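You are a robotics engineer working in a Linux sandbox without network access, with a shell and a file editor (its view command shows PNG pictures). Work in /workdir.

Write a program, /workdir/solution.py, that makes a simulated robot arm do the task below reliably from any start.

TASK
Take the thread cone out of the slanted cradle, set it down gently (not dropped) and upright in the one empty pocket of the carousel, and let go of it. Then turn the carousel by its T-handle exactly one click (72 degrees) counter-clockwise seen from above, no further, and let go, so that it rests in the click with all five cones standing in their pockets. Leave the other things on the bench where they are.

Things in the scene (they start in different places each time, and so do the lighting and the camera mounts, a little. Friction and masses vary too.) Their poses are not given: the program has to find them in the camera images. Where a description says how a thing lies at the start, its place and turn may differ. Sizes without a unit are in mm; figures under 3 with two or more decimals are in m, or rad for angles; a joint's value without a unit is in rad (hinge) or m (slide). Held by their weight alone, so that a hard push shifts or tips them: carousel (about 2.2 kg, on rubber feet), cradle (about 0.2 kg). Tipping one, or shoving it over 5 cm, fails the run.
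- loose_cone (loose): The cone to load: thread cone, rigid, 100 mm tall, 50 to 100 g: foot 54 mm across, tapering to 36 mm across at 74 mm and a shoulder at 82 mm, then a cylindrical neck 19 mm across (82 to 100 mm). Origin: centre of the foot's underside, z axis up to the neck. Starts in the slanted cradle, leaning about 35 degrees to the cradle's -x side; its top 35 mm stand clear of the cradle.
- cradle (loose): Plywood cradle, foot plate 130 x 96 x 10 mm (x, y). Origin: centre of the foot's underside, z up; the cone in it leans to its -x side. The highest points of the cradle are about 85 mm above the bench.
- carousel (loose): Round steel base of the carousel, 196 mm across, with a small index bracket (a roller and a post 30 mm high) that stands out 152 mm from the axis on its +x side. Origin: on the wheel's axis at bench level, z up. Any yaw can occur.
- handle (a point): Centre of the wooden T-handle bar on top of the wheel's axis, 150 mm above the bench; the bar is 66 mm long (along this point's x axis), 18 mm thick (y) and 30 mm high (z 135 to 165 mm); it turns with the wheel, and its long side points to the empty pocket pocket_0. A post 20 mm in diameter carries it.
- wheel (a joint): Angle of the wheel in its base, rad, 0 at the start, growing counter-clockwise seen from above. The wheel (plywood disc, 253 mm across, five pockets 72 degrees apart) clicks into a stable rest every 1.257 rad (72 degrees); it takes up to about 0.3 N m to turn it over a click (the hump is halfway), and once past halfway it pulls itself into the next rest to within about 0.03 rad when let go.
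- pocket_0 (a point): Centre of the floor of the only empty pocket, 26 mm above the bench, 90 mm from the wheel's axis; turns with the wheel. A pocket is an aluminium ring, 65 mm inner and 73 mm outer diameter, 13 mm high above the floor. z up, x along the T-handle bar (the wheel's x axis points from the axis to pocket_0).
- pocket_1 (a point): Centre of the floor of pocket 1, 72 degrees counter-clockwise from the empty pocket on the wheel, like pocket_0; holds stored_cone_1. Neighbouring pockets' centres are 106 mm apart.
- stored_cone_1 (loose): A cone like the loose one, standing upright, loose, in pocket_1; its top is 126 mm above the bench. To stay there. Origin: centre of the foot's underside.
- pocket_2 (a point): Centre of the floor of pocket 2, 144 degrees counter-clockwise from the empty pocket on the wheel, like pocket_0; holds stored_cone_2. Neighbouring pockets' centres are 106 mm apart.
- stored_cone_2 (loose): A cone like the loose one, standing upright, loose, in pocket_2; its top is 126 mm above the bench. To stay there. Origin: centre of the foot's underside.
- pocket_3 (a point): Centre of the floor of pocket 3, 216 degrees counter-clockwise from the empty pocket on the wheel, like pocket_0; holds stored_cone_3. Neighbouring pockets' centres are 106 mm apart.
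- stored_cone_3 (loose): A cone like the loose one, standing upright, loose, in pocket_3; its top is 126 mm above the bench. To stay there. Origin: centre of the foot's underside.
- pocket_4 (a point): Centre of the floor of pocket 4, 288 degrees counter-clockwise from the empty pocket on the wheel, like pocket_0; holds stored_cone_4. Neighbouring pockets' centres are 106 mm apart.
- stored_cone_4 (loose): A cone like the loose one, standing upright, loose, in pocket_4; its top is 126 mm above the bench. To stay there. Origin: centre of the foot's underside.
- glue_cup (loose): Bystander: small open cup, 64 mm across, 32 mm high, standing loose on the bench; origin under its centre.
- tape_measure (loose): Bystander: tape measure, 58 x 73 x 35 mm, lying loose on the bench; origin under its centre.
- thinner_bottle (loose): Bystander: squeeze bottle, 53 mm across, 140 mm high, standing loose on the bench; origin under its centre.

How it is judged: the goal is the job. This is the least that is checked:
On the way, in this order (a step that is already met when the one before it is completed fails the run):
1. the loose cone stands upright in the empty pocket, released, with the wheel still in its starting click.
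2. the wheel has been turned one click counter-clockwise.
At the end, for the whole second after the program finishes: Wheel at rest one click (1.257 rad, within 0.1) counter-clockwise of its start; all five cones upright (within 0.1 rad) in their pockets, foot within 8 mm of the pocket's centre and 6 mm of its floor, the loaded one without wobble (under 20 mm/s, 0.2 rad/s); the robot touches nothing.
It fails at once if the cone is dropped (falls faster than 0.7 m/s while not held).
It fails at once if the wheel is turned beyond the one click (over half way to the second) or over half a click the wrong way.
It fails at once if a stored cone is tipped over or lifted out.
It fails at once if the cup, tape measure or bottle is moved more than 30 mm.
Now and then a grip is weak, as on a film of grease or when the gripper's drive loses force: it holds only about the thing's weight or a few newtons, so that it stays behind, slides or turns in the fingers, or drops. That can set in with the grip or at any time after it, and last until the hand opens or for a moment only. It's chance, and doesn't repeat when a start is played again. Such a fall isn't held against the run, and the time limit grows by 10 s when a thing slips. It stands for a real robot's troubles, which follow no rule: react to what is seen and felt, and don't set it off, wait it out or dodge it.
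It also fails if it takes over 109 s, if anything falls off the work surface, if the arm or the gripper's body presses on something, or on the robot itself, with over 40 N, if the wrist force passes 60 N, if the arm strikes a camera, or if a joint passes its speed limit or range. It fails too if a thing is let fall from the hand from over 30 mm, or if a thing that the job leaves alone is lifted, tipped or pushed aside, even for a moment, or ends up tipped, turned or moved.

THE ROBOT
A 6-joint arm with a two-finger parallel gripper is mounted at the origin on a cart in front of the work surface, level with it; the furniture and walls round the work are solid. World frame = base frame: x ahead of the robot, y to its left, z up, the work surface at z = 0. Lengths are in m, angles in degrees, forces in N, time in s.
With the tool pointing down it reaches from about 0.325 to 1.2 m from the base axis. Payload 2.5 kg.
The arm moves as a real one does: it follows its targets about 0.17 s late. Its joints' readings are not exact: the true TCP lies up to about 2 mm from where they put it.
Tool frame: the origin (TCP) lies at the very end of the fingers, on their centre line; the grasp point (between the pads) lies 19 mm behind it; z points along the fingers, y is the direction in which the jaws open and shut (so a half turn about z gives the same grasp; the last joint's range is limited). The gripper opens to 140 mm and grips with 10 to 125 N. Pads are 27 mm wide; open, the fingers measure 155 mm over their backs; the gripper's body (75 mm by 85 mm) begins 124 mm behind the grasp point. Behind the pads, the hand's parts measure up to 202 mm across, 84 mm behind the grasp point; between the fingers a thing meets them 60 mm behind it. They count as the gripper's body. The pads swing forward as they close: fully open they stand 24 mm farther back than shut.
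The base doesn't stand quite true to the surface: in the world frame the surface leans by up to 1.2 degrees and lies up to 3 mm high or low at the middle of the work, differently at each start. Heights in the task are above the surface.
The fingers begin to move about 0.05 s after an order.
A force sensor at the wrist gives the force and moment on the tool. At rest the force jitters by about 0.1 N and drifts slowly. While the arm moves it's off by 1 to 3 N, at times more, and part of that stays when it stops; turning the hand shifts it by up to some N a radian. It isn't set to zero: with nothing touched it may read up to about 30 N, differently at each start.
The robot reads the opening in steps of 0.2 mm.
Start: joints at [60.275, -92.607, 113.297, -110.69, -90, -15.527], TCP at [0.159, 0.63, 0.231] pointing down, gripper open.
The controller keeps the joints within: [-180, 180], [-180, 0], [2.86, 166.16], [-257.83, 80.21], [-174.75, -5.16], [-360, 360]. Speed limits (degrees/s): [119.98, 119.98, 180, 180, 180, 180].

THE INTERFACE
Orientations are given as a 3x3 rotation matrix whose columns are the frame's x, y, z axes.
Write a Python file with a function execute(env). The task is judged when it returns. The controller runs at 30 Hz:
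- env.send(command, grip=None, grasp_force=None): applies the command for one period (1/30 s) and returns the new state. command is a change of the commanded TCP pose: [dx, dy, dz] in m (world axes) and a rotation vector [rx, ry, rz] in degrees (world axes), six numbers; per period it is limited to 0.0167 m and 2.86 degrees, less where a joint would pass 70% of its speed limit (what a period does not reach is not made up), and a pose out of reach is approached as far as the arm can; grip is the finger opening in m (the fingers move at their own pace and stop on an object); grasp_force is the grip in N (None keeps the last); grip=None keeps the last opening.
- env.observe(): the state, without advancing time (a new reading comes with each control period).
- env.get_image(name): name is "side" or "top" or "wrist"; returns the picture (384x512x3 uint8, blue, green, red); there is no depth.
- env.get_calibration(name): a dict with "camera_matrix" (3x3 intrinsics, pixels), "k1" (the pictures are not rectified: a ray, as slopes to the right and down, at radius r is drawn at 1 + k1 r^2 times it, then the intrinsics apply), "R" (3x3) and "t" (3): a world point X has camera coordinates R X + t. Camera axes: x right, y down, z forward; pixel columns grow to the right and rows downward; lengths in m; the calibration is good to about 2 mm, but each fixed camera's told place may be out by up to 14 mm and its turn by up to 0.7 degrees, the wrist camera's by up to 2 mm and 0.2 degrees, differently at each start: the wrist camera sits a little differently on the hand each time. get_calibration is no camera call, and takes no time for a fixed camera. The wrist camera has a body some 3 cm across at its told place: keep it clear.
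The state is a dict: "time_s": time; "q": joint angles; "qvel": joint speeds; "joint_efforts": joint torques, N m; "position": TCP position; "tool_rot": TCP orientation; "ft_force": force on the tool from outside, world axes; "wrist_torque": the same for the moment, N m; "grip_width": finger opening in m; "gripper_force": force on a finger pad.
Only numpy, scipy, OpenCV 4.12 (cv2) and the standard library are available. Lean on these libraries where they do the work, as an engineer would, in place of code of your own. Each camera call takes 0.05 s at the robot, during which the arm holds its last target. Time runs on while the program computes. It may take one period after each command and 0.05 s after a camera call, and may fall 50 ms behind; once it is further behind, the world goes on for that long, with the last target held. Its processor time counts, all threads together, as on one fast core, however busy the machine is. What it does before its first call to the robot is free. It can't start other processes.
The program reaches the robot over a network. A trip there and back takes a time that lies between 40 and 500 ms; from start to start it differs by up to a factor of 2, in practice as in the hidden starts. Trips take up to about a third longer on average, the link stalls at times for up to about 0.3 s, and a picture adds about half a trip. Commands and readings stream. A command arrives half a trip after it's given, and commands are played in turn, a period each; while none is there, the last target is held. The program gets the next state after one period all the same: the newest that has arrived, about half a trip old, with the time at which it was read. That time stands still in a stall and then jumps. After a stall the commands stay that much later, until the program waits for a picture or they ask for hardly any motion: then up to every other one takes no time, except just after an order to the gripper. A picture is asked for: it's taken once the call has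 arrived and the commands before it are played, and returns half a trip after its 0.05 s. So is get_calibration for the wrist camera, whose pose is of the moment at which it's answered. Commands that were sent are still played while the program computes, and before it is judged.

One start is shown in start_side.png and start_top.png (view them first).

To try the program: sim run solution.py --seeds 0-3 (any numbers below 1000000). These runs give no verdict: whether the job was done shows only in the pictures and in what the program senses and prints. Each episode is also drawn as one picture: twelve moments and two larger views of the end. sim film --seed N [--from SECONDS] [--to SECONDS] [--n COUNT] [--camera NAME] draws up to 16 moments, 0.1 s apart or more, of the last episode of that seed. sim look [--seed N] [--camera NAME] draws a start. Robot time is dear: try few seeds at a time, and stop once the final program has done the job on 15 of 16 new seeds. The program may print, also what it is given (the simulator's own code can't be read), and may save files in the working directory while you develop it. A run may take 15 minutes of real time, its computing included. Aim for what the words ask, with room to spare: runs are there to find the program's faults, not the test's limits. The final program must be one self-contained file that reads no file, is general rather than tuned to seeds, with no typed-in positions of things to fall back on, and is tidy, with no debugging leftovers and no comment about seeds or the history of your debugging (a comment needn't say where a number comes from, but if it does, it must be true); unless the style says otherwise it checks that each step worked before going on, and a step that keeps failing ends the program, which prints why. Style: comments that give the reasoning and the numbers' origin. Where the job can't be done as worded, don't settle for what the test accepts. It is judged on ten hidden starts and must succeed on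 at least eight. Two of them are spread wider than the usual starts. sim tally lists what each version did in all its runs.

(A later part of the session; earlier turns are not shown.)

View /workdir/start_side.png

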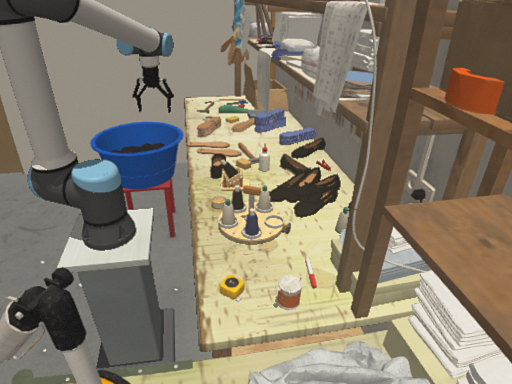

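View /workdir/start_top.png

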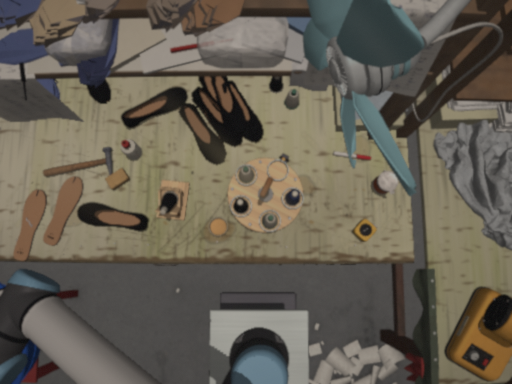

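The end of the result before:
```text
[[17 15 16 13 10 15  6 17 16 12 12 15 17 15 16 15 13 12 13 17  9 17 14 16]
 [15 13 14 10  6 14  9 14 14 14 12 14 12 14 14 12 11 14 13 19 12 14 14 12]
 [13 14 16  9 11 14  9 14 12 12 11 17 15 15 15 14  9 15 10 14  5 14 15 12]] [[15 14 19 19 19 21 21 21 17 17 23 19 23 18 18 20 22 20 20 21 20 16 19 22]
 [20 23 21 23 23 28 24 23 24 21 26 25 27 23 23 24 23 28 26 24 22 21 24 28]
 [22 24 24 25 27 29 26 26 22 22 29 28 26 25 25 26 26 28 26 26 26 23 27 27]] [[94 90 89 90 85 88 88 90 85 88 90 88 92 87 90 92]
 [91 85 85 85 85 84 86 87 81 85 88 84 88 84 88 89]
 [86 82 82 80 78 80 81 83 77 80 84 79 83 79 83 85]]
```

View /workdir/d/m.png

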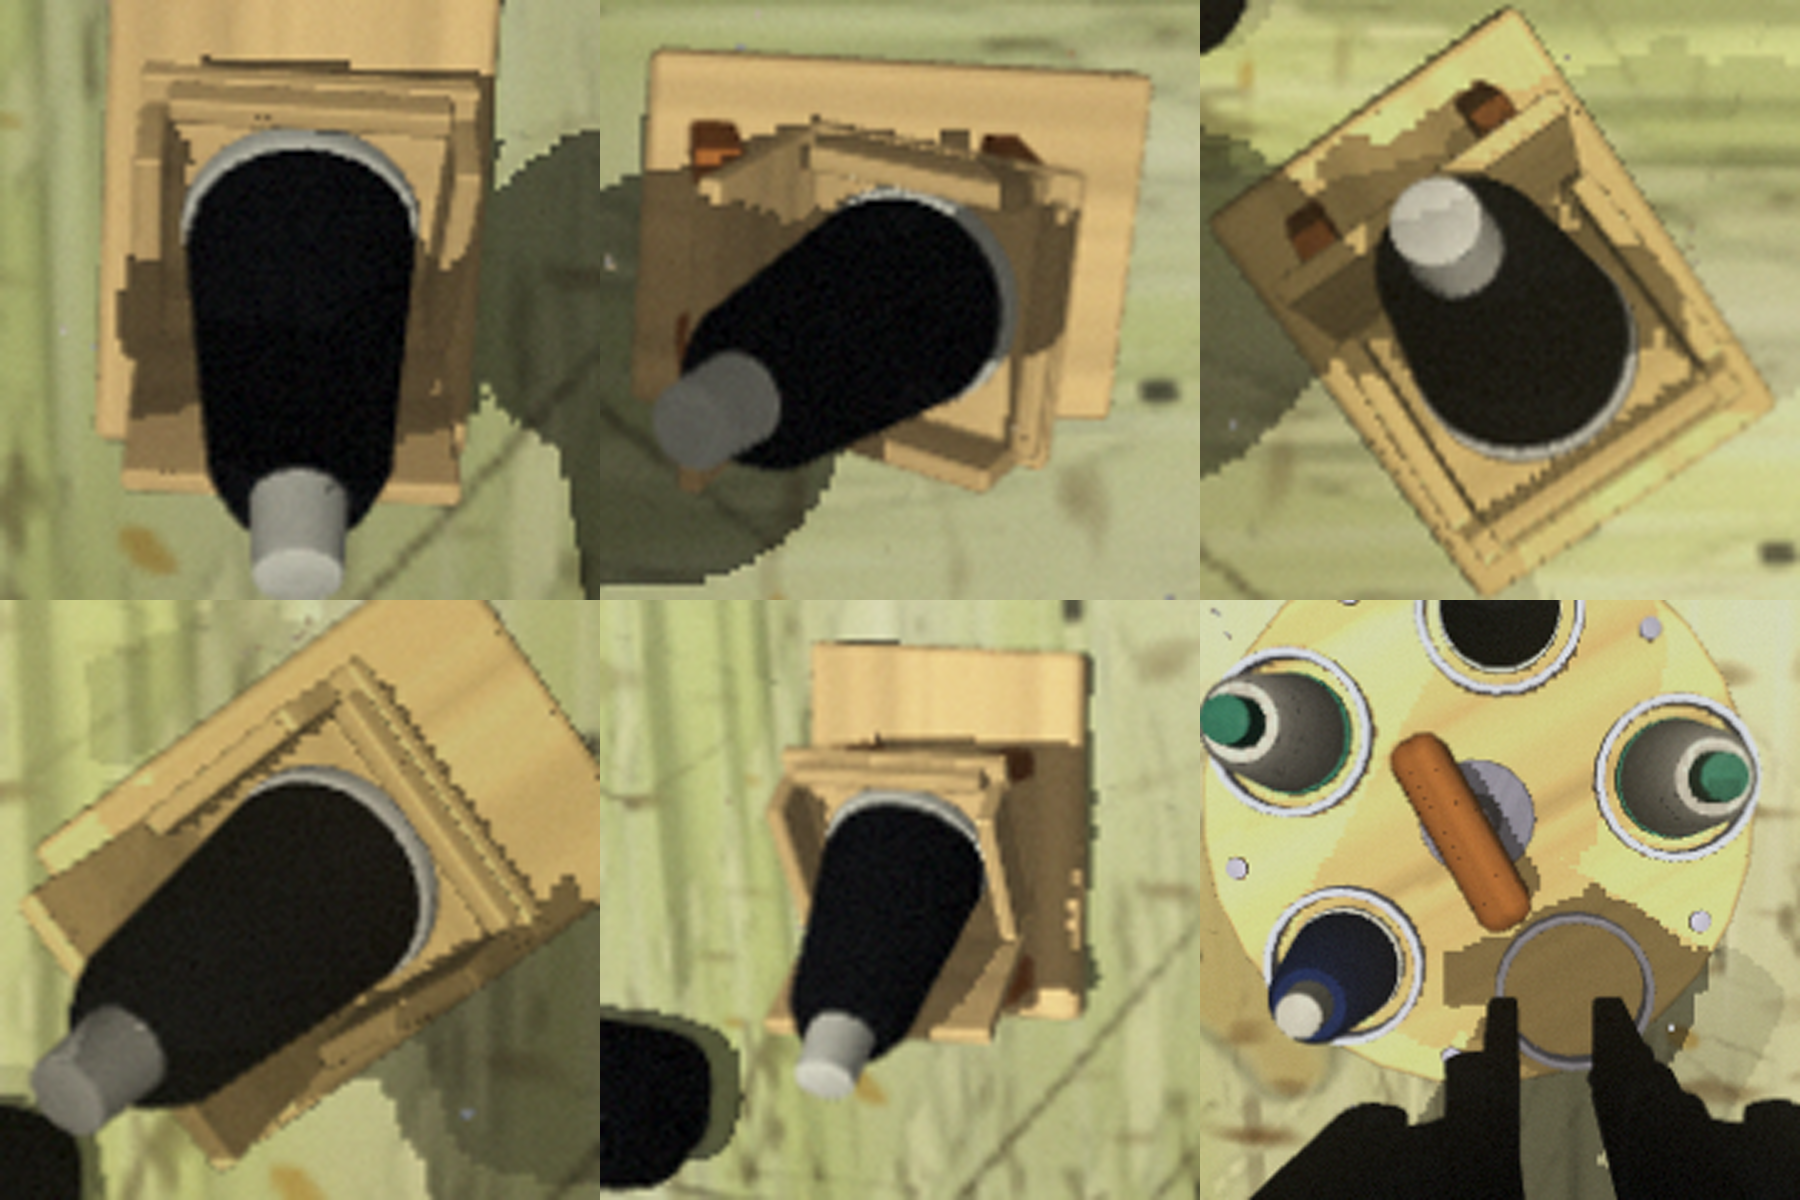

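```bash
cd /workdir; cat > vis.py <<'E'
import itertools
from collections import namedtuple

import cv2
import numpy as np
from scipy.optimize import least_squares
from scipy.spatial.transform import Rotation

cv2.setNumThreads(1)
MM = 1e-3
UP = np.array([0.0, 0.0, 1.0])


# ---------------------------------------------------------------- geometry

class Pose(namedtuple("Pose", "p R")):
    """A rigid frame: origin p, axes in the columns of R."""

    def apply(self, points):
        return np.asarray(points) @ self.R.T + self.p

    def __matmul__(self, other):
        return Pose(self.apply(other.p), self.R @ other.R)

    def inverse(self):
        return Pose(-self.R.T @ self.p, self.R.T)

    def shifted(self, offset):
        return Pose(self.p + offset, self.R)

    def nudged(self, step):
        """Moved by a translation and a rotation vector, both in its own axes."""
        return self @ Pose(np.asarray(step[:3]), Rotation.from_rotvec(step[3:6]).as_matrix())


def rot(axis, degrees):
    return Rotation.from_rotvec(np.asarray(axis, float) * degrees, degrees=True).as_matrix()


def unit(v):
    return v / np.linalg.norm(v)


def angle_between(a, b):
    return np.degrees(np.arccos(np.clip(unit(a) @ unit(b), -1, 1)))


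def azimuth(v):
    return np.degrees(np.arctan2(v[1], v[0]))


def wrap(degrees, period=360):
    return (degrees + period / 2) % period - period / 2


def leaning(towards, lean):
    """Axes whose z leans from the vertical by `lean` degrees, towards an azimuth."""
    return rot(UP, towards) @ rot([0, 1, 0], lean)


def turned(*profile):
    """Points on a solid of revolution, given as (diameter, height) pairs in mm."""
    a = np.linspace(0, 2 * np.pi, 36, endpoint=False)
    return MM * np.vstack([np.c_[d / 2 * np.cos(a), d / 2 * np.sin(a), np.full(36, z)] for d, z in profile])


def box(x, y, z):
    return MM * np.array(list(itertools.product(x, y, z)), float)


# ---------------------------------------------------------------- models
Part = namedtuple("Part", "points paint edge")
DARK, PALE, WOOD, ORANGE = range(4)

CONE_HEIGHT, NECK_BASE, NECK_WIDTH = 100 * MM, 82 * MM, 19 * MM
CONE_MIDDLE = 40 * MM
CONE = [Part(turned((54, 0), (54, 4)), "rim", None),
        Part(turned((53, 4), (36, 74), (24, 82)), "thread", DARK),
        Part(turned((19, 82), (19, 100)), "neck", PALE)]

CLICK = 72.0
POCKETS = np.array([rot(UP, CLICK * i) @ [90 * MM, 0, 26 * MM] for i in range(5)])
BAR_TOP, BAR_WIDTH = 165 * MM, 18 * MM
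_ball = np.array([unit(np.array(v)) for v in itertools.product((-1, -0.4, 0, 0.4, 1), repeat=3) if max(np.abs(v)) == 1])
BAR = (box((-27, 27), (-3, 3), (141, 159))[:, None] + 6 * MM * _ball).reshape(-1, 3)


def carousel_model(loaded=False):
    parts = [Part(turned((253, 26)), "disc", None), Part(turned((20, 26), (20, 135)), "metal", None),
             Part(turned((50, 26), (50, 30)), "metal", None), Part(BAR, "bar", ORANGE)]
    for i, pocket in enumerate(POCKETS):
        parts.append(Part(turned((73, 0), (73, 13)) + pocket, "metal", PALE))
        if i or loaded:
            parts.append(Part(turned((54, 0), (36, 74), (19, 100)) + pocket, "cone", None))
        else:
            parts.append(Part(turned((65, 13.5)) + pocket, "disc", None))
    return parts


def hand_model(opening):
    half = opening / MM / 2
    tip = -24 * (opening / 0.14) ** 2
    parts = [box((-38, 38), (-43, 43), (-243, -143))]
    for side in (1, -1):
        pad = box((-13.5, 13.5), (half, half + 7.5), (tip - 66, tip))
        back = np.vstack([box((-13.5, 13.5), (half, half + 12), (tip - 40,)), box((-13.5, 13.5), (half, half + 31), (tip - 79, tip - 66))])
        links = np.vstack([box((-19, 19), (half, half + 31), (tip - 66,)), box((-19, 19), (8, 63), (-155,))])
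        parts += [piece * [1, side, 1] for piece in (pad, back, links)]
    return parts


# ---------------------------------------------------------------- pictures

def colour_features(image):
    b, g, r = cv2.split(image.astype(np.float32))
    level = np.maximum(r, g)
    bench = np.percentile(level[::4, ::4], 75)
    dark = np.clip((0.45 - level / bench) / 0.28, 0, 1)
    return cv2.merge([dark, b / (level + 20), (r - b) / (r + 20), (r - g) / (r + 20)])


class View:
    def __init__(self, image, calibration, camera=None, tool=None, mount=None, opening=None):
        self.image = image
        self.features = colour_features(image)
        self.K, self.k1 = np.array(calibration["camera_matrix"]), calibration["k1"]
        self.camera, self.tool = camera, tool
        self.hidden = np.zeros(image.shape[:2], np.uint8)
        if tool is not None:
            self.camera = tool @ mount
            for piece in hand_model(opening):
                piece = np.c_[piece[:, :2], np.maximum(piece[:, 2], -0.16)]
                fill(self.hidden, self.project(tool.apply(piece)), 1)
            self.hidden = cv2.dilate(self.hidden, np.ones((5, 5), np.uint8))

    def project(self, points, camera=None):
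        local = (camera or self.camera).inverse().apply(points)
        slope = local[..., :2] / np.maximum(local[..., 2:], 0.01)
        r2 = np.minimum((slope ** 2).sum(-1, keepdims=True), 2.0)
        return slope * (1 + self.k1 * r2) * self.K[0, 0] + self.K[:2, 2]

    def locate(self, pixel, height):
        slope = cv2.undistortPoints(np.array([[pixel]], float), self.K, np.array([self.k1, 0, 0, 0]))[0, 0]
        ray = self.camera.R @ np.r_[slope, 1]
        return self.camera.p + ray * (height - self.camera.p[2]) / ray[2]

    def scale(self, point):
        return self.K[0, 0] / ((point - self.camera.p) @ self.camera.R[:, 2])

    def far_to_near(self, model, pose):
        eye = pose.inverse().apply(self.camera.p)
        return sorted(model, key=lambda part: np.inf if len(part.points) == 36 and np.ptp(part.points[:,0])>.2 else np.linalg.norm(part.points.mean(0) - eye), reverse=True)


def fill(canvas, pixels, value):
    hull = cv2.convexHull(np.round(pixels * 16).astype(np.int32))
    cv2.fillConvexPoly(canvas, hull, value, shift=4)


def match(view, model, pose, anchor, weights, reach):
    """Slide the model's picture; returns score and pose."""
    point = pose.apply(anchor)
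    centre = view.project(point)
    drawn = [(part.paint, view.project(pose.apply(part.points))) for part in view.far_to_near(model, pose)]
    margin = max(2, round(7 * MM * view.scale(point)))
    everything = np.vstack([pixels for _, pixels in drawn])
    corner = np.floor(everything.min(0)).astype(int) - margin
    size = np.ceil(everything.max(0)).astype(int) + margin + 1 - corner
    names = ["outside", "margin"] + sorted({part.paint for part in model})
    labels = np.zeros(size[::-1], np.uint8)
    for paint, pixels in drawn:
        fill(labels, pixels - corner, names.index(paint))
    grown = cv2.dilate(labels, cv2.getStructuringElement(cv2.MORPH_ELLIPSE, (2 * margin + 1,) * 2))
    labels[(labels == 0) & (grown > 0)] = 1
    area = np.maximum(np.bincount(labels.ravel(), minlength=len(names)), 1)
    table = np.array([weights.get(name, (0, 0, 0, 0)) for name in names]) / area[:, None]
    kernel = table.astype(np.float32)[labels]
    r = round(reach * view.scale(point))
    shift = np.float32([[1, 0, r - corner[0]], [0, 1, r - corner[1]]])
    window = cv2.warpAffine(view.features, shift, tuple(map(int, size + 2 * r)), flags=cv2.INTER_NEAREST, borderMode=cv2.BORDER_REPLICATE)
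    _, score, _, best = cv2.minMaxLoc(cv2.matchTemplate(window, kernel, cv2.TM_CCORR))
    return score, pose.shifted(view.locate(centre + best - r, point[2]) - point)


CAROUSEL_WEIGHTS = {"disc": (0, 0, 1.5, 0), "cone": (0, 0, -1.5, 0), "metal": (0, 0, -0.5, -1), "bar": (0, 0, 0.5, 1)}
CONE_WEIGHTS = {"thread": (1.3, 0, 0, 0), "margin": (-1, -0.6, 0, 0), "neck": (-0.3, 0.6, 0, 0)}


def search_carousel(view, centre, yaws, reach, loaded=False):
    model = carousel_model(loaded)
    return max((match(view, model, Pose(centre, rot(UP, yaw)), 0.05 * UP, CAROUSEL_WEIGHTS, reach) for yaw in yaws),
               key=lambda hit: hit[0])


def search_cone(view, middle, postures, reach, step=15):
    hits = []
    for lean, height in postures:
        point = view.locate(view.project(middle), height)
        for towards in range(0, 360, step) if lean else [0]:
            R = leaning(towards, lean)
            hits.append(match(view, CONE, Pose(point - CONE_MIDDLE * R[:, 2], R), CONE_MIDDLE * UP, CONE_WEIGHTS, reach))
    return max(hits, key=lambda hit: hit[0])


def outline(view, model, pose):
    """Visible outline points of the parts that have an edge feature."""
    covered = view.hidden.copy()
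    found = []
    for part in view.far_to_near(model, pose)[::-1]:
        pixels = view.project(pose.apply(part.points))
        if part.edge is not None:
            corners = cv2.convexHull(pixels.astype(np.float32), returnPoints=False).ravel()
            corners = np.r_[corners, corners[0]]
            sides = np.diff(pixels[corners], axis=0)
            lengths = np.linalg.norm(sides, axis=1) + 1e-9
            along = np.r_[0, np.cumsum(lengths)]
            s = np.arange(0, along[-1], 2.5)
            points = np.column_stack([np.interp(s, along, column) for column in part.points[corners].T])
            normals = (sides[:, ::-1] * [1, -1] / lengths[:, None])[np.searchsorted(along, s, "right") - 1]
            at = view.project(pose.apply(points))
            inside = np.all((at > 4) & (at < np.array(covered.shape[::-1]) - 5), axis=1)
            u, v = np.round(np.where(inside[:, None], at, 0)).astype(int).T
            keep = inside & (covered[v, u] == 0)
            if keep.any():
                found.append((part.edge, points[keep], at[keep], normals[keep]))
        fill(covered, pixels, 1)
    return found


MIN_STEP = {DARK: 0.3, PALE: 0.1, ORANGE: 0.1}


def find_edges(view, channel, at, normals, reach):
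    t = np.arange(-reach - 2, reach + 2.01, 0.5)
    grid = (at[:, None] + t[None, :, None] * normals[:, None]).astype(np.float32)
    profile = cv2.remap(view.features, grid, None, cv2.INTER_LINEAR, borderMode=cv2.BORDER_REPLICATE)[..., channel]
    drop = cv2.filter2D(profile, -1, np.float32([[0.25, 0.4, 0.35, 0, -0.35, -0.4, -0.25]]))[:, 3:-3]
    t = t[3:-3]
    best = 1 + np.argmax((drop * (1 - 0.4 * (t / reach) ** 2))[:, 1:-1], axis=1)
    before, peak, after = (drop[np.arange(len(at)), best + k] for k in (-1, 0, 1))
    fraction = np.clip(0.5 * (after - before) / np.maximum(2 * peak - before - after, 1e-6), -1, 1)
    return at + (t[best] + 0.5 * fraction)[:, None] * normals, peak > MIN_STEP[channel]


Fit = namedtuple("Fit", "pose support mount")


def fit(views, model, start, spread, mount, mount_spread=None, reaches=(7, 4, 3, 2.5)):
    spread = np.r_[spread, [0.7] * 3, mount_spread if mount_spread is not None else []]

    def unpack(x):
        x = x * spread
        return start.nudged(x), x[6:9], mount if mount_spread is None else mount.nudged(x[9:])

    def residuals(x):
        pose, swell, mounted = unpack(x)
        errors = np.concatenate([
            ((view.project(pose.apply(points), view.tool @ mounted) - target) * normals).sum(1) + swell[min(channel, 2)]
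            for view, channel, points, target, normals in edges])
        return np.r_[np.sign(errors) * np.sqrt(np.log1p((errors / tolerance) ** 2)) * 0.7, x]

    x = np.zeros(len(spread))
    for reach in reaches:
        pose, _, mounted = unpack(x)
        edges, expected = [], 0
        for view in views:
            view.camera = view.tool @ mounted
            for channel, points, at, normals in outline(view, model, pose):
                target, seen = find_edges(view, channel, at, normals, reach)
                edges.append((view, channel, points[seen], target[seen], normals[seen]))
                expected += len(points)
        if expected < 20:
            return Fit(start, 0.0, mount)
        tolerance = reach / 4
        result = least_squares(residuals, x, method="lm", max_nfev=8 * (len(x) + 1), ftol=1e-3)
        x = result.x
    pose, _, mounted = unpack(x)
    global LAST; LAST=(x*spread,edges)
    return Fit(pose, np.sum(np.abs(result.fun[:-len(x)]) < 0.85) / expected, mounted)
E
cat > t1.py <<'E'
from vis import *
import vis,pickle,time
np.set_printoptions(precision=4,suppress=True)
def cam(c): R=np.array(c['R']); return Pose(-R.T@c['t'],R.T)
def draw(v,model,pose,z=2):
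    im=cv2.resize(v.image,None,fx=z,fy=z,interpolation=cv2.INTER_CUBIC)
    for ch,pts,at,n in outline(v,model,pose):
        for a in at: cv2.circle(im,tuple(np.round((a+.5)*z-.5).astype(int)),1,[(0,255,0),(0,0,255),0,(255,0,0)][ch],-1)
    cs,_=cv2.findContours(cv2.resize(v.hidden,None,fx=z,fy=z),cv2.RETR_LIST,1);cv2.drawContours(im,cs,-1,(255,0,255),1)
    return im
if __name__=='__main__':
  rows=[]
  for f in ['34069','32906']:
    out,log=pickle.load(open(f'd/ex_{f}.pkl','rb'))
    top=View(out[0][1],out[0][2],cam(out[0][2]))
    t=time.time();s,car=search_carousel(top,top.locate((256,192),0),range(0,360,12),0.4);print(s,car.p,azimuth(car.R[:,0]),time.time()-t)
    V=[]
    for n,im,c,s in out[2:]:
        tool=Pose(s['position'],s['tool_rot']);mount=tool.inverse()@cam(c);V.append(View(im,c,tool=tool,mount=mount,opening=s['grip_width']))
    t=time.time();s,car=search_carousel(V[4],car.p,azimuth(car.R[:,0])+np.arange(-12,13,4),0.04);print(s,car.p,azimuth(car.R[:,0]),time.time()-t)
    sp=[.01,.01,.005,.012,.012,.1]
    for vs in ([4],[3,4],[4,5],[3,4,5]):
      for ms in (None,[.0012]*3+[.002]*3):
        t=time.time();F=fit([V[i] for i in vs],carousel_model(),car,sp,mount,ms);print(vs,F.support,F.pose.apply(POCKETS[0]),F.pose.apply(.15*UP),azimuth(F.pose.R[:,0]),F.pose.R[:,2],vis.LAST[0][6:],round(time.time()-t,2))
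    mount=F.mount
    ims=[draw(V[i],carousel_model(),F.pose) for i in (4,5)]
    t=time.time();s,cone=search_cone(V[1],np.array([.53,.28,.06]),[(35,.065)],.05);print(s,cone.p,cone.R[:,2],time.time()-t)
    for vs in ([1],[0,1],[1,2],[0,1,2,3]):
        t=time.time();G=fit([V[i] for i in vs],CONE,cone,[.01]*3+[.15,.15,1e-4],mount);print(vs,G.support,G.pose.p,G.pose.apply(.09*UP),angle_between(G.pose.R[:,2],UP),azimuth(G.pose.R[:,2]),vis.LAST[0][6:],time.time()-t)
    cs=[]
    for v in V[:4]:
        u,w=(v.project(G.pose.apply(.05*UP))*5).astype(int);cs.append(draw(v,CONE,G.pose,5)[w-256:w+256,u-256:u+256])
    rows+=[np.hstack(ims),np.hstack(cs)]
  cv2.imwrite('d/m.png',np.vstack(rows[:2]));cv2.imwrite('d/m2.png',np.vstack(rows[2:]))
E
OMP_NUM_THREADS=1 python3 t1.py
```

View /workdir/d/m.png

```text
0.52821284532547 [ 0.5471 -0.1102  0.    ] -167.99999999999997 0.4654810428619385
1.123010516166687 [ 0.5362 -0.1029  0.    ] -171.99999999999997 0.08793520927429199
[4] 0.9861495844875346 [ 0.4458 -0.1119  0.0273] [ 0.5355 -0.1043  0.1513] -173.73493707315123 [ 0.0016 -0.0182  0.9998] [ 0.     -0.2618 -0.3206] 0.07
[4] 0.9861495844875346 [ 0.4459 -0.1121  0.0273] [ 0.5355 -0.1045  0.1513] -173.73423573637118 [ 0.0015 -0.0177  0.9998] [ 0.     -0.2618 -0.32    0.     -0.      0.0001  0.0001  0.0005  0.0001] 0.1
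[3, 4] 0.990228013029316 [ 0.4461 -0.1116  0.0245] [ 0.5354 -0.1043  0.1488] -173.79832439239473 [-0.0012 -0.0197  0.9998] [ 0.     -0.1312 -0.279 ] 0.12
[3, 4] 0.9919224555735057 [ 0.4451 -0.1141  0.027 ] [ 0.5349 -0.1061  0.1509] -173.88415150822917 [ 0.0025 -0.0127  0.9999] [ 0.     -0.2328 -0.3527 -0.     -0.      0.     -0.0019  0.0057  0.003 ] 0.18
[4, 5] 0.7560137457044673 [ 0.4462 -0.1117  0.0268] [ 0.5355 -0.1043  0.1511] -173.81729873295453 [-0.0015 -0.0187  0.9998] [ 0.     -0.3005 -0.2948] 0.13
[4, 5] 0.9897260273972602 [ 0.4472 -0.1103  0.0272] [ 0.5368 -0.1027  0.1513] -173.73793361024656 [ 0.0009 -0.0183  0.9998] [ 0.     -0.2854 -0.3061 -0.0015 -0.0009 -0.0001  0.0011 -0.0004  0.0003] 0.15
[3, 4, 5] 0.8400954653937948 [ 0.4464 -0.1115  0.0245] [ 0.5354 -0.1044  0.1489] -173.87472715799217 [-0.0035 -0.0201  0.9998] [ 0.     -0.1926 -0.3172] 0.18
[3, 4, 5] 0.994061757719715 [ 0.4473 -0.1101  0.0268] [ 0.5369 -0.1023  0.1509] -173.92260563141008 [ 0.0009 -0.0136  0.9999] [ 0.     -0.2454 -0.3706 -0.0036 -0.0016 -0.0003 -0.0005  0.0049  0.0037] 0.25
1.3848445415496826 [0.5202 0.2733 0.0322] [-0.5736  0.      0.8192] 0.14041829109191895
[1] 0.9813084112149533 [0.5233 0.2743 0.0417] [0.4763 0.2762 0.1184] 31.537128520309416 177.66755182719217 [0.1936 0.0176 0.    ] 0.05174708366394043
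[0, 1] 0.978021978021978 [0.5237 0.2742 0.0456] [0.4778 0.2763 0.123 ] 30.683684189463435 177.37928382610485 [-0.1096 -0.1249  0.    ] 0.055925846099853516
[1, 2] 0.9379310344827586 [0.5245 0.2744 0.053 ] [0.4804 0.2765 0.1314] 29.428412241340737 177.28192495138478 [-0.5662 -0.5397  0.    ] 0.07527804374694824
[0, 1, 2, 3] 0.9152542372881356 [0.5248 0.2745 0.05  ] [0.4788 0.2764 0.1274] 30.746504971491674 177.63928454885462 [-0.4659 -0.299   0.    ] 0.08771324157714844
0.608574628829956 [ 0.624  -0.3681  0.    ] 119.99999999999999 0.46996569633483887
0.10523770749568939 [ 0.6006 -0.3582  0.    ] 111.99999999999999 0.09773826599121094
[4] 0.058823529411764705 [ 0.5728 -0.266   0.0315] [ 0.6053 -0.3499  0.1554] 111.12969842302743 [0.0006 0.0001 1.    ] [ 0.      0.3117 -0.0956] 0.1
[4] 0.057971014492753624 [ 0.5729 -0.2662  0.0305] [ 0.6053 -0.3502  0.1545] 111.02811239177073 [0.0006 0.0002 1.    ] [ 0.      0.2107 -0.0754  0.0001  0.      0.0003 -0.0001 -0.0001  0.    ] 0.17
[3, 4] 0.05185185185185185 [ 0.5744 -0.2659  0.029 ] [ 0.6064 -0.3497  0.1533] 110.70059983923058 [0.0009 0.003  1.    ] [ 0.      0.1728 -0.104 ] 0.16
[3, 4] 0.054187192118226604 [ 0.5746 -0.2673  0.026 ] [ 0.6063 -0.351   0.1504] 111.13697023518074 [-0.0063  0.0026  1.    ] [ 0.     -0.3052  0.1193  0.0001  0.0001  0.     -0.0003  0.0003  0.0001] 0.31
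[4, 5] 0.058823529411764705 [ 0.5728 -0.266   0.0315] [ 0.6053 -0.3499  0.1554] 111.12969842302743 [0.0006 0.0001 1.    ] [ 0.      0.3117 -0.0956] 0.11
[4, 5] 0.057971014492753624 [ 0.5729 -0.2662  0.0305] [ 0.6053 -0.3502  0.1545] 111.02811239177073 [0.0006 0.0002 1.    ] [ 0.      0.2107 -0.0754  0.0001  0.      0.0003 -0.0001 -0.0001  0.    ] 0.17
[3, 4, 5] 0.05185185185185185 [ 0.5744 -0.2659  0.029 ] [ 0.6064 -0.3497  0.1533] 110.70059983923058 [0.0009 0.003  1.    ] [ 0.      0.1728 -0.104 ] 0.16
[3, 4, 5] 0.054187192118226604 [ 0.5746 -0.2673  0.026 ] [ 0.6063 -0.351   0.1504] 111.13697023518074 [-0.0063  0.0026  1.    ] [ 0.     -0.3052  0.1193  0.0001  0.0001  0.     -0.0003  0.0003  0.0001] 0.33
1.2528327703475952 [0.5199 0.3009 0.0322] [-0.2868  0.4967  0.8192] 0.1442718505859375
[1] 0.9433962264150944 [0.5217 0.3017 0.0367] [0.4951 0.3409 0.1132] 31.712241338313056 124.21524907612707 [ 0.0087 -0.0043  0.    ] 0.03323626518249512
[0, 1] 0.9666666666666667 [0.522  0.3017 0.039 ] [0.496  0.3404 0.116 ] 31.195041958868718 123.84035896061977 [-0.2093 -0.1039  0.    ] 0.05153965950012207
[1, 2] 0.5918367346938775 [0.5228 0.3012 0.0438] [0.4974 0.34   0.1209] 31.061097213446185 123.19870781249313 [-0.5953 -0.1941  0.    ] 0.06876897811889648
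[0, 1, 2, 3] 0.7572254335260116 [0.5227 0.3017 0.0447] [0.4973 0.3398 0.1221] 30.63321459151207 123.67573017204435 [-0.5154 -0.1967  0.    ] 0.08947920799255371
```

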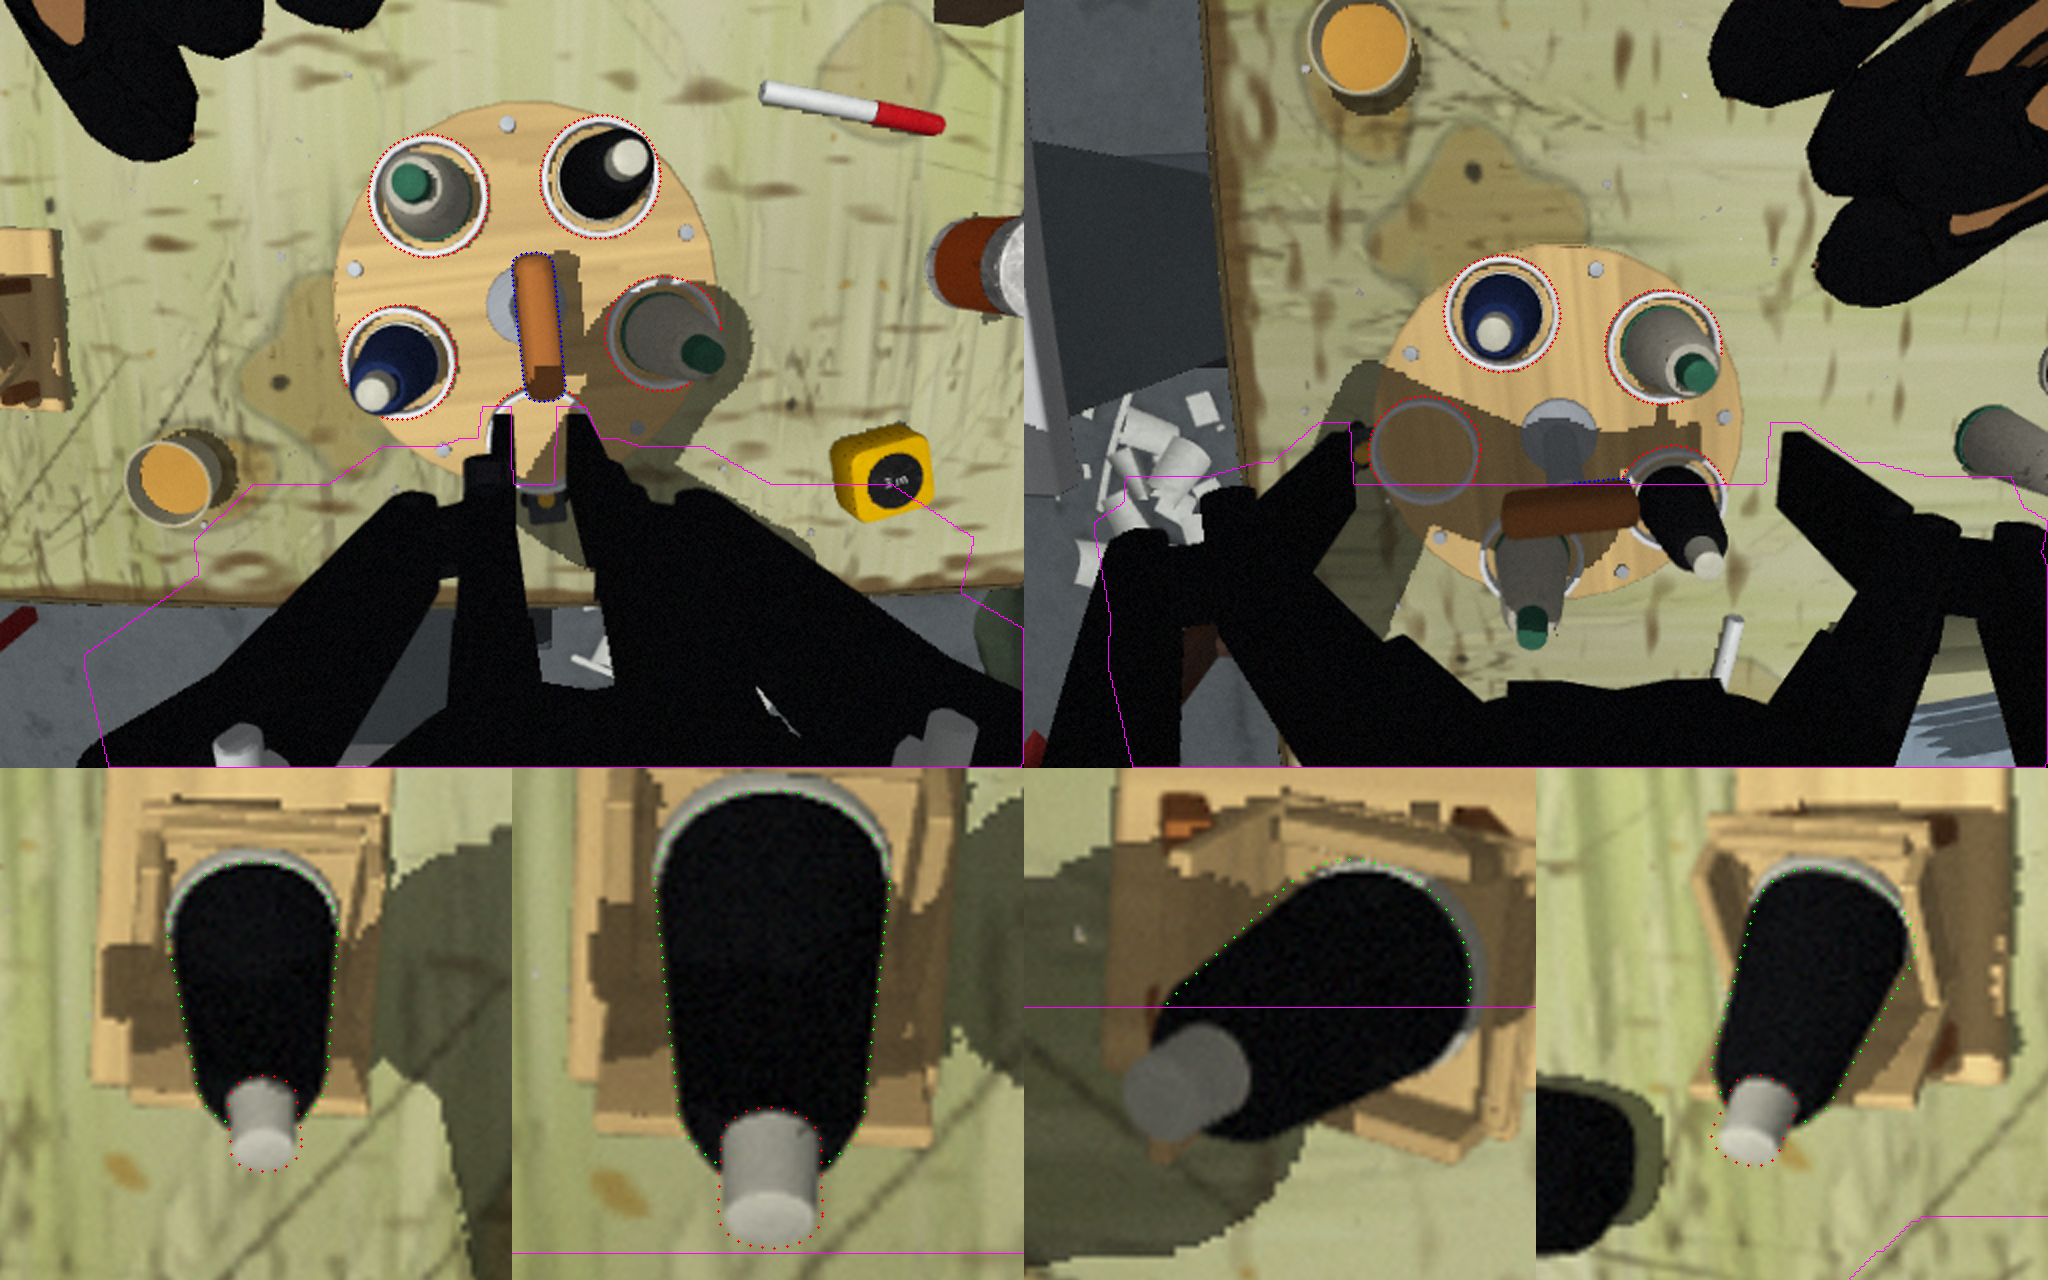

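```bash
cd /workdir; python3 - <<'E'
s=open('vis.py').read()
s=s.replace("""            for piece in hand_model(opening):
                piece = np.c_[piece[:, :2], np.maximum(piece[:, 2], -0.16)]
""","""            for piece in finger_model(opening):
""").replace("def hand_model","def finger_model").replace("parts = [box((-38, 38), (-43, 43), (-243, -143))]","parts = []")
s=s.replace("box((-19, 19), (half, half + 31), (tip - 66,)), box((-19, 19), (8, 63), (-155,))","box((-14, 14), (half, half + 31), (tip - 66,)), box((-19, 19), (0, 63), (-155,))")
open('vis.py','w').write(s)
E
cat > t2.py <<'E'
from t1 import *
init={'34069':([.536,-.103,0],-174,[.523,.274,.04],177),'32906':([.56,-.06,0],-150,[.522,.301,.04],124)}
for f in init:
    out,log=pickle.load(open(f'd/ex_{f}.pkl','rb'));V=[]
    for n,im,c,s in out[2:]:
        tool=Pose(s['position'],s['tool_rot']);mount=tool.inverse()@cam(c);V.append(View(im,c,tool=tool,mount=mount,opening=s['grip_width']))
    s,car=search_carousel(V[4],np.array(init[f][0]),init[f][1]+np.arange(-12,13,4),0.05)
    cone=Pose(np.array(init[f][2]),leaning(init[f][3],33))
    car=fit(V[3:],carousel_model(),car,[.01,.01,.005,.012,.012,.1],mount).pose
    cone=fit(V[:4],CONE,cone,[.01]*3+[.15,.15,1e-4],mount).pose
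    K0=V[0].K.copy()
    for name,fs,ss in [('base',1e-6,1e-6),('shape',1e-6,1),('intr',1,1e-6),('both',1,1)]:
      sp=np.r_[[.01]*3+[.05]*3,[.01]*3+[.1,.1,1e-6],[.003]*3+[.005]*3,[.5]*3,np.array([.01,.02])*fs,np.array([3.]*6)*ss]
      x=np.zeros(len(sp))
      def model(y): return [Part(turned((54,0),(54,4)),'rim',None),Part(turned((53+y[0],4+y[1]),(36+y[2],74),(24+y[3],82)),'thread',DARK),Part(turned((19+y[4]*1e-3,82+y[5]),(19,100)),'neck',PALE)]
      for it in range(5):
        y=x*sp;E=[]
        for i,v in enumerate(V):
            v.camera=v.tool@mount.nudged(y[12:18])
            for k,(m,P) in enumerate([(carousel_model(),car.nudged(y[:6])),(model(y[23:]),cone.nudged(y[6:12]))]):
                if k==1 and i>3: continue
                for ch,pts,at,n in outline(v,m,P):
                    tg,seen=find_edges(v,ch,at,n,3)
                    J=None
                    if k==1:
                        z=pts[seen,2]*1e3;rad=np.c_[pts[seen,:2]/np.linalg.norm(pts[seen,:2],axis=1)[:,None],0*z]
                        zs=[4+y[24],74,82];w=[np.interp(z,zs,e) for e in np.eye(3)]
                        J=np.zeros((6,len(z),3))
                        if ch==0: J[0]=w[0][:,None]*rad/2;J[1]=w[0][:,None]*UP;J[2]=w[1][:,None]*rad/2;J[3]=w[2][:,None]*rad/2
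                        else: J[5]=np.interp(z,[82+y[28],100],[1,0])[:,None]*UP
                    E.append((i,k,ch,pts[seen],tg[seen],n[seen],J))
        y0=y.copy()
        def errs(x):
            y=x*sp;r=[]
            for i,k,ch,p,tg,n,J in E:
                v=V[i];v.K=K0.copy();v.K[0,0]*=1+y[21];v.k1=out[2][2]['k1']+y[22]
                if k: p=p+np.tensordot(y[23:]-y0[23:],J,1)*1e-3
                P=cone.nudged(y[6:12]) if k else car.nudged(y[:6])
                r.append(((v.project(P.apply(p),v.tool@mount.nudged(y[12:18]))-tg)*n).sum(1)+y[18+min(ch,2)])
            return r
        x=least_squares(lambda x:np.r_[np.concatenate(errs(x)),x*.3],x,loss='cauchy',f_scale=.5,max_nfev=8).x
      y=x*sp;r=errs(x);P=cone.nudged(y[6:12])
      print(f,name,'mount',y[12:18],'sw',y[18:21],'f,k',y[21:23],'shape',y[23:]);print('   cone',P.p,angle_between(P.R[:,2],UP),'car',car.nudged(y[:6]).p,'med',[[round(float(np.median(np.abs(np.concatenate([a for a,e in zip(r,E) if e[0]==i and e[1]==k]+[[0]])))),2) for i in range(6)] for k in (0,1)])
E
OMP_NUM_THREADS=1 python3 t2.py; for s in $(seq 16 47); do p=$(sim look --seed $s --camera top | awk '{print $2}'); mv $p d/top_$s.png; done
```

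```text
34069 base mount [-0.0045 -0.0013 -0.0003  0.0001  0.007   0.0048] sw [-0.4945 -0.2451 -0.4202] f,k [-0. -0.] shape [-0.  0.  0.  0.  0. -0.]
   cone [0.5255 0.274  0.05  ] 32.19915750018477 car [ 0.5368 -0.1003  0.001 ] med [[0.17, 0.2, 0.0, 0.14, 0.15, 0.15], [0.39, 0.55, 0.49, 0.52, 0.0, 0.0]]
34069 shape mount [-0.0044 -0.0016 -0.0004 -0.0006  0.0069  0.0045] sw [-0.4522 -0.2409 -0.4209] f,k [-0. -0.] shape [-0.8502  4.1328  1.443   4.6209  0.     -0.6008]
   cone [0.5285 0.2744 0.0494] 34.44498653984684 car [ 0.5367 -0.1004  0.0011] med [[0.17, 0.2, 0.0, 0.14, 0.16, 0.16], [0.31, 0.31, 0.26, 0.18, 0.0, 0.0]]
34069 intr mount [-0.0044 -0.0014 -0.0005  0.0002  0.0067  0.0049] sw [-0.4952 -0.2563 -0.4131] f,k [ 0.0024 -0.0031] shape [-0.  0.  0.  0.  0. -0.]
   cone [0.5254 0.274  0.0493] 32.1300794764016 car [ 0.5367 -0.1003  0.0005] med [[0.19, 0.15, 0.0, 0.13, 0.16, 0.14], [0.37, 0.55, 0.52, 0.49, 0.0, 0.0]]
34069 both mount [-0.0042 -0.0016 -0.0004 -0.0006  0.0064  0.0046] sw [-0.437  -0.2522 -0.4201] f,k [ 0.0005 -0.0031] shape [-0.9137  4.1058  1.425   4.392   0.     -0.6156]
   cone [0.5284 0.2744 0.0495] 34.38186253696752 car [ 0.5367 -0.1003  0.0012] med [[0.18, 0.17, 0.0, 0.13, 0.16, 0.14], [0.3, 0.32, 0.24, 0.19, 0.0, 0.0]]
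32906 base mount [-0.0036  0.0004  0.0001  0.0007  0.005   0.0051] sw [-0.4999 -0.4246 -0.5331] f,k [ 0. -0.] shape [ 0.  0.  0. -0.  0. -0.]
   cone [0.5233 0.3029 0.0443] 31.56718830064649 car [ 0.549  -0.0737  0.0013] med [[0.27, 0.32, 0.0, 0.22, 0.16, 0.17], [0.26, 0.34, 0.28, 0.43, 0.0, 0.0]]
32906 shape mount [-0.0035  0.0002  0.      0.0002  0.0047  0.0049] sw [-0.2582 -0.4267 -0.5348] f,k [-0. -0.] shape [-1.3036  2.8478  0.4381  2.4795  0.     -0.9086]
   cone [0.5245 0.3012 0.044 ] 33.21966050148062 car [ 0.549  -0.0737  0.0013] med [[0.28, 0.33, 0.0, 0.22, 0.16, 0.18], [0.19, 0.21, 0.2, 0.19, 0.0, 0.0]]
32906 intr mount [-0.0037  0.     -0.0007  0.0018  0.0053  0.0055] sw [-0.4872 -0.4446 -0.4915] f,k [ 0.0124 -0.006 ] shape [-0.  0.  0.  0.  0. -0.]
   cone [0.5233 0.3029 0.0405] 31.5453247368253 car [ 0.5491 -0.0737 -0.0024] med [[0.31, 0.21, 0.0, 0.2, 0.16, 0.17], [0.23, 0.31, 0.28, 0.3, 0.0, 0.0]]
32906 both mount [-0.0034 -0.     -0.0005  0.0011  0.0046  0.0053] sw [-0.2768 -0.4449 -0.5048] f,k [ 0.0092 -0.0058] shape [-1.212   2.4125  0.437   2.3596  0.     -1.0852]
   cone [0.5244 0.3013 0.0412] 33.0614419564046 car [ 0.5491 -0.0737 -0.0014] med [[0.31, 0.21, 0.0, 0.19, 0.16, 0.18], [0.19, 0.23, 0.19, 0.23, 0.0, 0.0]]
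```

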